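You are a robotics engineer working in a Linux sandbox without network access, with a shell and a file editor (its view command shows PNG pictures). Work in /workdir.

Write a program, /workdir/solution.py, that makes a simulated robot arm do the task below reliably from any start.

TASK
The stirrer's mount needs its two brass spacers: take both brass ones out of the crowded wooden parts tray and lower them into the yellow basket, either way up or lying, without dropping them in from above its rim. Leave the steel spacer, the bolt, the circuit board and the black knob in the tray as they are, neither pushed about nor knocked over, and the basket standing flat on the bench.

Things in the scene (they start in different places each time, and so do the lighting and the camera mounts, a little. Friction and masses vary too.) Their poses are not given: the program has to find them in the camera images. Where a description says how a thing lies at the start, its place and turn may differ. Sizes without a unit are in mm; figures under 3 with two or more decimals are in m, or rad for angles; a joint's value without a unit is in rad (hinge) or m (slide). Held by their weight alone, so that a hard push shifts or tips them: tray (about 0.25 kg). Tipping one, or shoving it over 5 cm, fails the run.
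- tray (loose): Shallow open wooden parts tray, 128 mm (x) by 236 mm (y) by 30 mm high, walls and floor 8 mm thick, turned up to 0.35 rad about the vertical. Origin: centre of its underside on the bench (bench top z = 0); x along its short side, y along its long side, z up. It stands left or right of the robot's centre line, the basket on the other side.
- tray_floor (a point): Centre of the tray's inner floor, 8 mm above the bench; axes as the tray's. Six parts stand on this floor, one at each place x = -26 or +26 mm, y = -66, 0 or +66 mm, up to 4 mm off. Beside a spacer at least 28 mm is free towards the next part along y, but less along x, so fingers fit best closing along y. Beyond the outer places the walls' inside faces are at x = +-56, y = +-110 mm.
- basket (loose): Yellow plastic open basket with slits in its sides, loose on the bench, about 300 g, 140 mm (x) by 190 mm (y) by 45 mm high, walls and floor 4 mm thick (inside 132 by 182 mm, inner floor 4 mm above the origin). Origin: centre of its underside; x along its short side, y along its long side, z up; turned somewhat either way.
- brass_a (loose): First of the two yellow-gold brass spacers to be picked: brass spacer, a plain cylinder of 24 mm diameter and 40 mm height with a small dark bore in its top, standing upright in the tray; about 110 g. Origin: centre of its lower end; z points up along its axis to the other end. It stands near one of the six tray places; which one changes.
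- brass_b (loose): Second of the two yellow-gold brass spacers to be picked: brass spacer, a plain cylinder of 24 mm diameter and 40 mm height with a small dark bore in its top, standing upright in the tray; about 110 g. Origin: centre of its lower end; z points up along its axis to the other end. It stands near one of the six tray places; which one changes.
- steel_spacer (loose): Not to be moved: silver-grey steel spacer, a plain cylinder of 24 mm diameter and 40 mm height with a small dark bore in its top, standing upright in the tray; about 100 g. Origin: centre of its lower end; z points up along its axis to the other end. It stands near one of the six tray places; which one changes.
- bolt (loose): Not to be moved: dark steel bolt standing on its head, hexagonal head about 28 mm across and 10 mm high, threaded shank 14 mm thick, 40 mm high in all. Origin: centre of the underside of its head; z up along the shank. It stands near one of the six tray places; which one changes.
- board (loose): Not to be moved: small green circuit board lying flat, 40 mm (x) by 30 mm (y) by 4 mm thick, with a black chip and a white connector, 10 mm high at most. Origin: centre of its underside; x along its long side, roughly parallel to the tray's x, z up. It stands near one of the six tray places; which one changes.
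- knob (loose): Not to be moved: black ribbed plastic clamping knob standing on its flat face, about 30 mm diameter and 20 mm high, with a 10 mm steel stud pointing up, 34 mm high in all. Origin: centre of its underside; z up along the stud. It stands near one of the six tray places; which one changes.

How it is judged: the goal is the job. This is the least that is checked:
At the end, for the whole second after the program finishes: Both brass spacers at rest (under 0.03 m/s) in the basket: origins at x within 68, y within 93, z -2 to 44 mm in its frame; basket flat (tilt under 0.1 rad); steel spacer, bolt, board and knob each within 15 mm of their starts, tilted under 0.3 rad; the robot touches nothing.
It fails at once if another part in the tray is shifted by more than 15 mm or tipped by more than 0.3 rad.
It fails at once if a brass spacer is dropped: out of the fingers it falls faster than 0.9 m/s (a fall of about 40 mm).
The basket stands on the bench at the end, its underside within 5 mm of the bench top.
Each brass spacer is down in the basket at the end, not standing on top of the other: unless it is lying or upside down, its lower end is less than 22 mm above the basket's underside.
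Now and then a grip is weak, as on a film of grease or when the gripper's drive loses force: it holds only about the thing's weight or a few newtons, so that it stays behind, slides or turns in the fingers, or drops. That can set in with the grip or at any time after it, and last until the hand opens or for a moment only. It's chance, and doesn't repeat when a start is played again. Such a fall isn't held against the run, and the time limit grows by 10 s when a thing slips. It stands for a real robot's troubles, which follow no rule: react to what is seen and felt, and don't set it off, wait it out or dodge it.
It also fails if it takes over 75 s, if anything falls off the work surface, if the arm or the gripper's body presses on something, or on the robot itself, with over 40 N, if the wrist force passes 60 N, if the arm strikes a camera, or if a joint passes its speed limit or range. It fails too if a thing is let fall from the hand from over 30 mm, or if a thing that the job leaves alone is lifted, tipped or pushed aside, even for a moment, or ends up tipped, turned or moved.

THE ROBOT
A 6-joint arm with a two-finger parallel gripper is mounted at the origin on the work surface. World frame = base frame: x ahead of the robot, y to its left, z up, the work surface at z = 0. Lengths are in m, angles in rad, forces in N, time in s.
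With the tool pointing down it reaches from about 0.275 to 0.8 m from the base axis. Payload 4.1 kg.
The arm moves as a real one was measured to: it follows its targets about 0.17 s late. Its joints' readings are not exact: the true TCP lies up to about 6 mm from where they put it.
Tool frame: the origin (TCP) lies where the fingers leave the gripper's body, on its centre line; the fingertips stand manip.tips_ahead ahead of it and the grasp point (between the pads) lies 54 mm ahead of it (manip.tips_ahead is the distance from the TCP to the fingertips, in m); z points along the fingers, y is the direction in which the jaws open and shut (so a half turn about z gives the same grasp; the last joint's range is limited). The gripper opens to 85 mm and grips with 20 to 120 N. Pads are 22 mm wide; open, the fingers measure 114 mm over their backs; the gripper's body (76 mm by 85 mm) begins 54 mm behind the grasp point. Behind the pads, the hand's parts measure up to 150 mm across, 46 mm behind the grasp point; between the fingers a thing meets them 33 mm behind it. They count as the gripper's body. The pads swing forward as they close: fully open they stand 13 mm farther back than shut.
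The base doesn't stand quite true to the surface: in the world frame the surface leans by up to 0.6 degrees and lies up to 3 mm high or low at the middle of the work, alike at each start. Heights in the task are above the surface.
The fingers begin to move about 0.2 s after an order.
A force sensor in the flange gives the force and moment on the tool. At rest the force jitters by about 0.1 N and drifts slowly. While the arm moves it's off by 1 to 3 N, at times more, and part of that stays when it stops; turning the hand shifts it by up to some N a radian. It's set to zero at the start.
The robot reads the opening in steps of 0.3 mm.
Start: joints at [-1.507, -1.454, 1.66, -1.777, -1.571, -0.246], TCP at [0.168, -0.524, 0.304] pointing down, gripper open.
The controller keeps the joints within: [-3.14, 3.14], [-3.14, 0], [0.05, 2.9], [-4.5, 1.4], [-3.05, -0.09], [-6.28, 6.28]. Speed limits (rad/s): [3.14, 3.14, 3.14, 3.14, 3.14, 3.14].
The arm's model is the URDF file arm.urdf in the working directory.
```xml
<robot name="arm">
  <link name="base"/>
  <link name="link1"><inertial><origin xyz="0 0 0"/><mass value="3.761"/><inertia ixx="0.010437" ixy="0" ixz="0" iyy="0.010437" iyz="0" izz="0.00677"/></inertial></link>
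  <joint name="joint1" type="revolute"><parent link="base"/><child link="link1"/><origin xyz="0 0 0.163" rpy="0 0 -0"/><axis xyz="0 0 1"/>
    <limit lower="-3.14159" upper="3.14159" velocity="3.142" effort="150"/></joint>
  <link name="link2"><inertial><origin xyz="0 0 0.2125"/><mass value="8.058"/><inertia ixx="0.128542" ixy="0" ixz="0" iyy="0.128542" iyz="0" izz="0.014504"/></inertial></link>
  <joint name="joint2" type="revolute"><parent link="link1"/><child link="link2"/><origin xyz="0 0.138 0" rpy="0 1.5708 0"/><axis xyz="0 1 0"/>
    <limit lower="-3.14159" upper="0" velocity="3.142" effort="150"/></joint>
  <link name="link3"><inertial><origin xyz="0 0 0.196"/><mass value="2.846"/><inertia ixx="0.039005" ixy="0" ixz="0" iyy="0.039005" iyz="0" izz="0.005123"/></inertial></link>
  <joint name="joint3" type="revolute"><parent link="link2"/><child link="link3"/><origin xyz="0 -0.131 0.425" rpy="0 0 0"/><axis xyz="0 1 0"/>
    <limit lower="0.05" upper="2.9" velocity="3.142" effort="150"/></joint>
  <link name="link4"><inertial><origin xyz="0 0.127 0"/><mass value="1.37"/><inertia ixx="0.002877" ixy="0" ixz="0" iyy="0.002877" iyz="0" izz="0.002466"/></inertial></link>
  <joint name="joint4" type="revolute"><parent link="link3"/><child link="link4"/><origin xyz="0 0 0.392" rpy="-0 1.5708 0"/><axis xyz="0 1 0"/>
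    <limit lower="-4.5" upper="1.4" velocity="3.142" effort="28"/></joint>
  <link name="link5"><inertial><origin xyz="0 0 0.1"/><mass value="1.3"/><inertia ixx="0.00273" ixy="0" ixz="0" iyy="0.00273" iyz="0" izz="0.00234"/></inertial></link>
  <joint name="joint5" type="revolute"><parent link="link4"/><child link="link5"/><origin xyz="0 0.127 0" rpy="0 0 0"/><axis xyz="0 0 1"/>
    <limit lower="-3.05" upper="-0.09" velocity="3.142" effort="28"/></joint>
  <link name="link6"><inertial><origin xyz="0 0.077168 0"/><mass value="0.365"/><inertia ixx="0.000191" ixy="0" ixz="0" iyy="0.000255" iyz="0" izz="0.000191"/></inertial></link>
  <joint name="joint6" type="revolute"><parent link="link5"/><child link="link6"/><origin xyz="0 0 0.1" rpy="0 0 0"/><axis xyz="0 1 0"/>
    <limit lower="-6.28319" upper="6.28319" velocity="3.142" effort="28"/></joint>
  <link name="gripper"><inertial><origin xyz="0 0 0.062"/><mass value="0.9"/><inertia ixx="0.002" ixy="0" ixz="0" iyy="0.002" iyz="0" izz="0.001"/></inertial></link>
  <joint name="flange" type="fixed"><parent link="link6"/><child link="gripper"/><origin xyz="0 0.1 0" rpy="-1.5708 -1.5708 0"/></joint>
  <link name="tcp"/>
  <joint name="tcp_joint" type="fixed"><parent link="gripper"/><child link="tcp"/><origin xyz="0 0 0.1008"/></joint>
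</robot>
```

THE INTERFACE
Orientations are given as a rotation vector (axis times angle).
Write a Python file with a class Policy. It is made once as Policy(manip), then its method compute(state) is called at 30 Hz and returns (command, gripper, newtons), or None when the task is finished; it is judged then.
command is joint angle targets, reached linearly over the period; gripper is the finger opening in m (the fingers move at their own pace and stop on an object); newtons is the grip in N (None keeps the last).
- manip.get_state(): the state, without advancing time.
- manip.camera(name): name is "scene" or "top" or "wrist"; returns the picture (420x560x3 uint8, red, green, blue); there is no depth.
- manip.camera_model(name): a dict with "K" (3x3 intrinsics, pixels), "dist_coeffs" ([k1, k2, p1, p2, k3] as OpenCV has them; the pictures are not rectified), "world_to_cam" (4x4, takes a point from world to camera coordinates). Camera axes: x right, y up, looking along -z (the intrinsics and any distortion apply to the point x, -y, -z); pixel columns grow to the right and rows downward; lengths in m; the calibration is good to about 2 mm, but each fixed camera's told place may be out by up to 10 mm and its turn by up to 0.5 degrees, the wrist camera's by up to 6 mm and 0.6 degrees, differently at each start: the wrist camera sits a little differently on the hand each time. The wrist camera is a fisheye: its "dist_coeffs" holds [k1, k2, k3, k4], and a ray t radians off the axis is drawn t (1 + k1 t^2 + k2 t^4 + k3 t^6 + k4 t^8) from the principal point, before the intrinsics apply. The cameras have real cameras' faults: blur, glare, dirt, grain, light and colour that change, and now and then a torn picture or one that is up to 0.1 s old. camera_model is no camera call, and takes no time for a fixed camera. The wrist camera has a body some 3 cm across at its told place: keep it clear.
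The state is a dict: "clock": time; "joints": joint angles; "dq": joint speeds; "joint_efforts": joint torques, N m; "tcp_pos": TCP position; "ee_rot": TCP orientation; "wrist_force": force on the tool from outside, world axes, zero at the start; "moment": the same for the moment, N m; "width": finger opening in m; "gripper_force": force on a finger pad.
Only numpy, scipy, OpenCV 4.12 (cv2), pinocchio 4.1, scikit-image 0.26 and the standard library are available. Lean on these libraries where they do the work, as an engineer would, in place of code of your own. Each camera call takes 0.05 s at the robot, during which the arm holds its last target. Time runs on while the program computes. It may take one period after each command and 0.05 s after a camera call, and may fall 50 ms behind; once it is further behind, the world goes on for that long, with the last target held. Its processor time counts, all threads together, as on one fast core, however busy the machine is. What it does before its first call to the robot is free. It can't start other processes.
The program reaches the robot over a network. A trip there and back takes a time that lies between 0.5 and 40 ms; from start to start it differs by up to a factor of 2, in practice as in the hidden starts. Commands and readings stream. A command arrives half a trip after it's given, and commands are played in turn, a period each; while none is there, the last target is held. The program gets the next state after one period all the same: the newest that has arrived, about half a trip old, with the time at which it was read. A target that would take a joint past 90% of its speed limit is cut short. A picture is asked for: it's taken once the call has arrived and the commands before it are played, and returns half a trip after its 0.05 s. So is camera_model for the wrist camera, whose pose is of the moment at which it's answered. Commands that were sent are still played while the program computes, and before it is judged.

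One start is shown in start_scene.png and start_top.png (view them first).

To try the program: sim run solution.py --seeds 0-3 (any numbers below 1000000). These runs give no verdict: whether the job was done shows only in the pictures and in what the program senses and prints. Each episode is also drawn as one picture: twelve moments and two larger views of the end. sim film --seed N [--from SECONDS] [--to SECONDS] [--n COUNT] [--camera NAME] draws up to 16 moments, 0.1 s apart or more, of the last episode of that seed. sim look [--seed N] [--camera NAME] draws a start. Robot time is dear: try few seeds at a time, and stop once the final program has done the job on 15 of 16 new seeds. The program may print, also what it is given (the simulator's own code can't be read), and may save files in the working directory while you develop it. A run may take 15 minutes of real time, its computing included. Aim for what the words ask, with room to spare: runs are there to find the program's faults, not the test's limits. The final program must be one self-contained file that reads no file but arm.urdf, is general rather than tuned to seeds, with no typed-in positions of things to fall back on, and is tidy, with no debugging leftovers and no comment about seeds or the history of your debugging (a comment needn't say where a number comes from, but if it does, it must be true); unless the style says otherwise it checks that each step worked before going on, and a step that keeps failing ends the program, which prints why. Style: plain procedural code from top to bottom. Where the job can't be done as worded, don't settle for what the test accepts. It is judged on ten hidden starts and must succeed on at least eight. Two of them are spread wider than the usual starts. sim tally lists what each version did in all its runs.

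View /workdir/start_scene.png

View /workdir/start_top.png

```bash
cd /workdir; ls -la; sim --help; sim run --help; sim look --help; nproc
```

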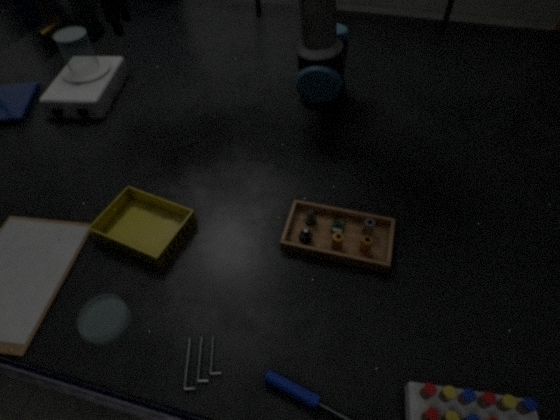

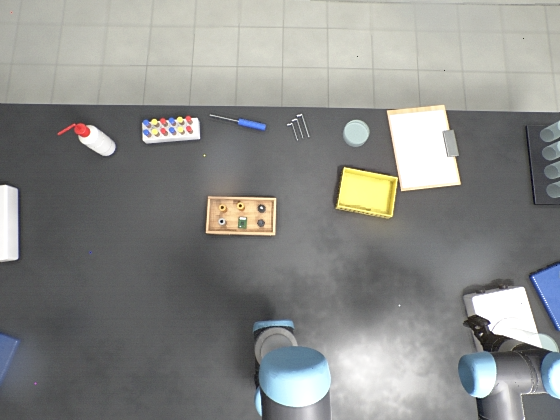

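```text
total 668
drwxr-xr-x  3 agent agent   4096 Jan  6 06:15 .
drwxr-xr-x 23 root  root    4096 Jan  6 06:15 ..
-rw-r--r--  1 agent agent   2853 Jan  1  1970 arm.urdf
drwxr-xr-x  2 agent agent   4096 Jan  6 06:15 pics
-rw-r--r--  1 agent agent 363821 Jan  1  1970 start_scene.png
-rw-r--r--  1 agent agent 301361 Jan  1  1970 start_top.png
usage: sim [-h] {run,look,film,tally} ...

positional arguments:
  {run,look,film,tally}

options:
  -h, --help            show this help message and exit
usage: sim run [-h] [--seeds SEEDS] [--film] program

positional arguments:
  program

options:
  -h, --help     show this help message and exit
  --seeds SEEDS
  --film
usage: sim look [-h] [--seed SEED] [--camera CAMERA]

options:
  -h, --help       show this help message and exit
  --seed SEED
  --camera CAMERA
4
```

```bash
cd /workdir; cat > probe.py <<'E'
import numpy as np, cv2
np.set_printoptions(precision=4,suppress=True)
class Policy:
    def __init__(s,m):
        s.m=m
        print([a for a in dir(m) if not a.startswith('_')], m.tips_ahead)
        print(m.get_state())
        for c in ['top','scene','wrist']:
            print(c,m.camera_model(c))
    def compute(s,st): return None
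E
sim run probe.py --seeds 0; for s in 1 2 3 4 5 6; do sim look --seed $s --camera top; done; sim look --seed 1 --camera wrist; ls pics; sim tally
```

```text
seed 0: ran (1.3 s)
  peaks (forces smoothed over 0.04 s; joint_speed as a share of its limit): {'wrist_N': 0.04, 'joint_speed': 0.0}
  printed:
    ['Unreachable', 'camera', 'camera_model', 'get_state', 'tips_ahead'] 0.0726
    {'clock': 0.0, 'joints': array([-1.5071, -1.4535,  1.66  , -1.7773, -1.5708, -0.2461]), 'dq': array([ 0.0009, -0.0006, -0.0011, -0.0007, -0.0012,  0.0001]), 'joint_efforts': array([ -0.1851, -27.3938, -22.7391,  -2.58  ,  -0.0031,   0.0172]), 'tcp_pos': array([ 0.1677, -0.5238,  0.3039]), 'ee_rot': array([-2.5376,  1.8521,  0.    ]), 'wrist_force': array([0., 0., 0.]), 'moment': array([-0.0001, -0.0011,  0.0006]), 'gripper_force': 0.0, 'width': 0.085407}
    top {'K': array([[343.6125,   0.    , 283.945 ],
           [  0.    , 343.0525, 212.0288],
           [  0.    ,   0.    ,   1.    ]]), 'dist_coeffs': array([-0.054 ,  0.0604, -0.0001,  0.0004, -0.0197]), 'world_to_cam': array([[-0.0101, -0.9999, -0.0049, -0.0244],
           [ 0.9867, -0.0108,  0.1622, -0.5313],
           [-0.1622, -0.0032,  0.9867, -1.0951],
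           [ 0.    ,  0.    ,  0.    ,  1.    ]])}
    scene {'K': array([[376.075,   0.   , 280.375],
           [  0.   , 375.9  , 209.85 ],
           [  0.   ,   0.   ,   1.   ]]), 'dist_coeffs': array([-0.028 ,  0.0185,  0.    ,  0.    ,  0.    ]), 'world_to_cam': array([[-0.3173,  0.9482,  0.0146,  0.1766],
           [-0.7395, -0.2571,  0.6221,  0.3551],
           [ 0.5937,  0.1866,  0.7828, -1.2038],
           [ 0.    ,  0.    ,  0.    ,  1.    ]])}
    wrist {'K': array([[186.375 ,   0.    , 279.5   ],
           [  0.    , 186.4625, 209.5   ],
           [  0.    ,   0.    ,   1.    ]]), 'dist_coeffs': array([-0.0129, -0.0052,  0.    ,  0.    ]), 'world_to_cam': array([[-0.9525, -0.3045,  0.0003,  0.0113],
           [ 0.2881, -0.9017, -0.3224, -0.4793],
           [ 0.0985, -0.307 ,  0.9466, -0.5575],
           [ 0.    ,  0.    ,  0.    ,  1.    ]])}
1 run
picture: /workdir/pics/look_1.png
picture: /workdir/pics/look_2.png
picture: /workdir/pics/look_3.png
picture: /workdir/pics/look_4.png
picture: /workdir/pics/look_5.png
picture: /workdir/pics/look_6.png
picture: /workdir/pics/look_7.png
look_1.png
look_2.png
look_3.png
look_4.png
look_5.png
look_6.png
look_7.png
version 1, probe.py: 1 runs, on seeds 0; peak wrist force 0 N, highest fall 0 mm, largest shift of a thing to be left alone 0 mm
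The program as it stands hasn't run.
```

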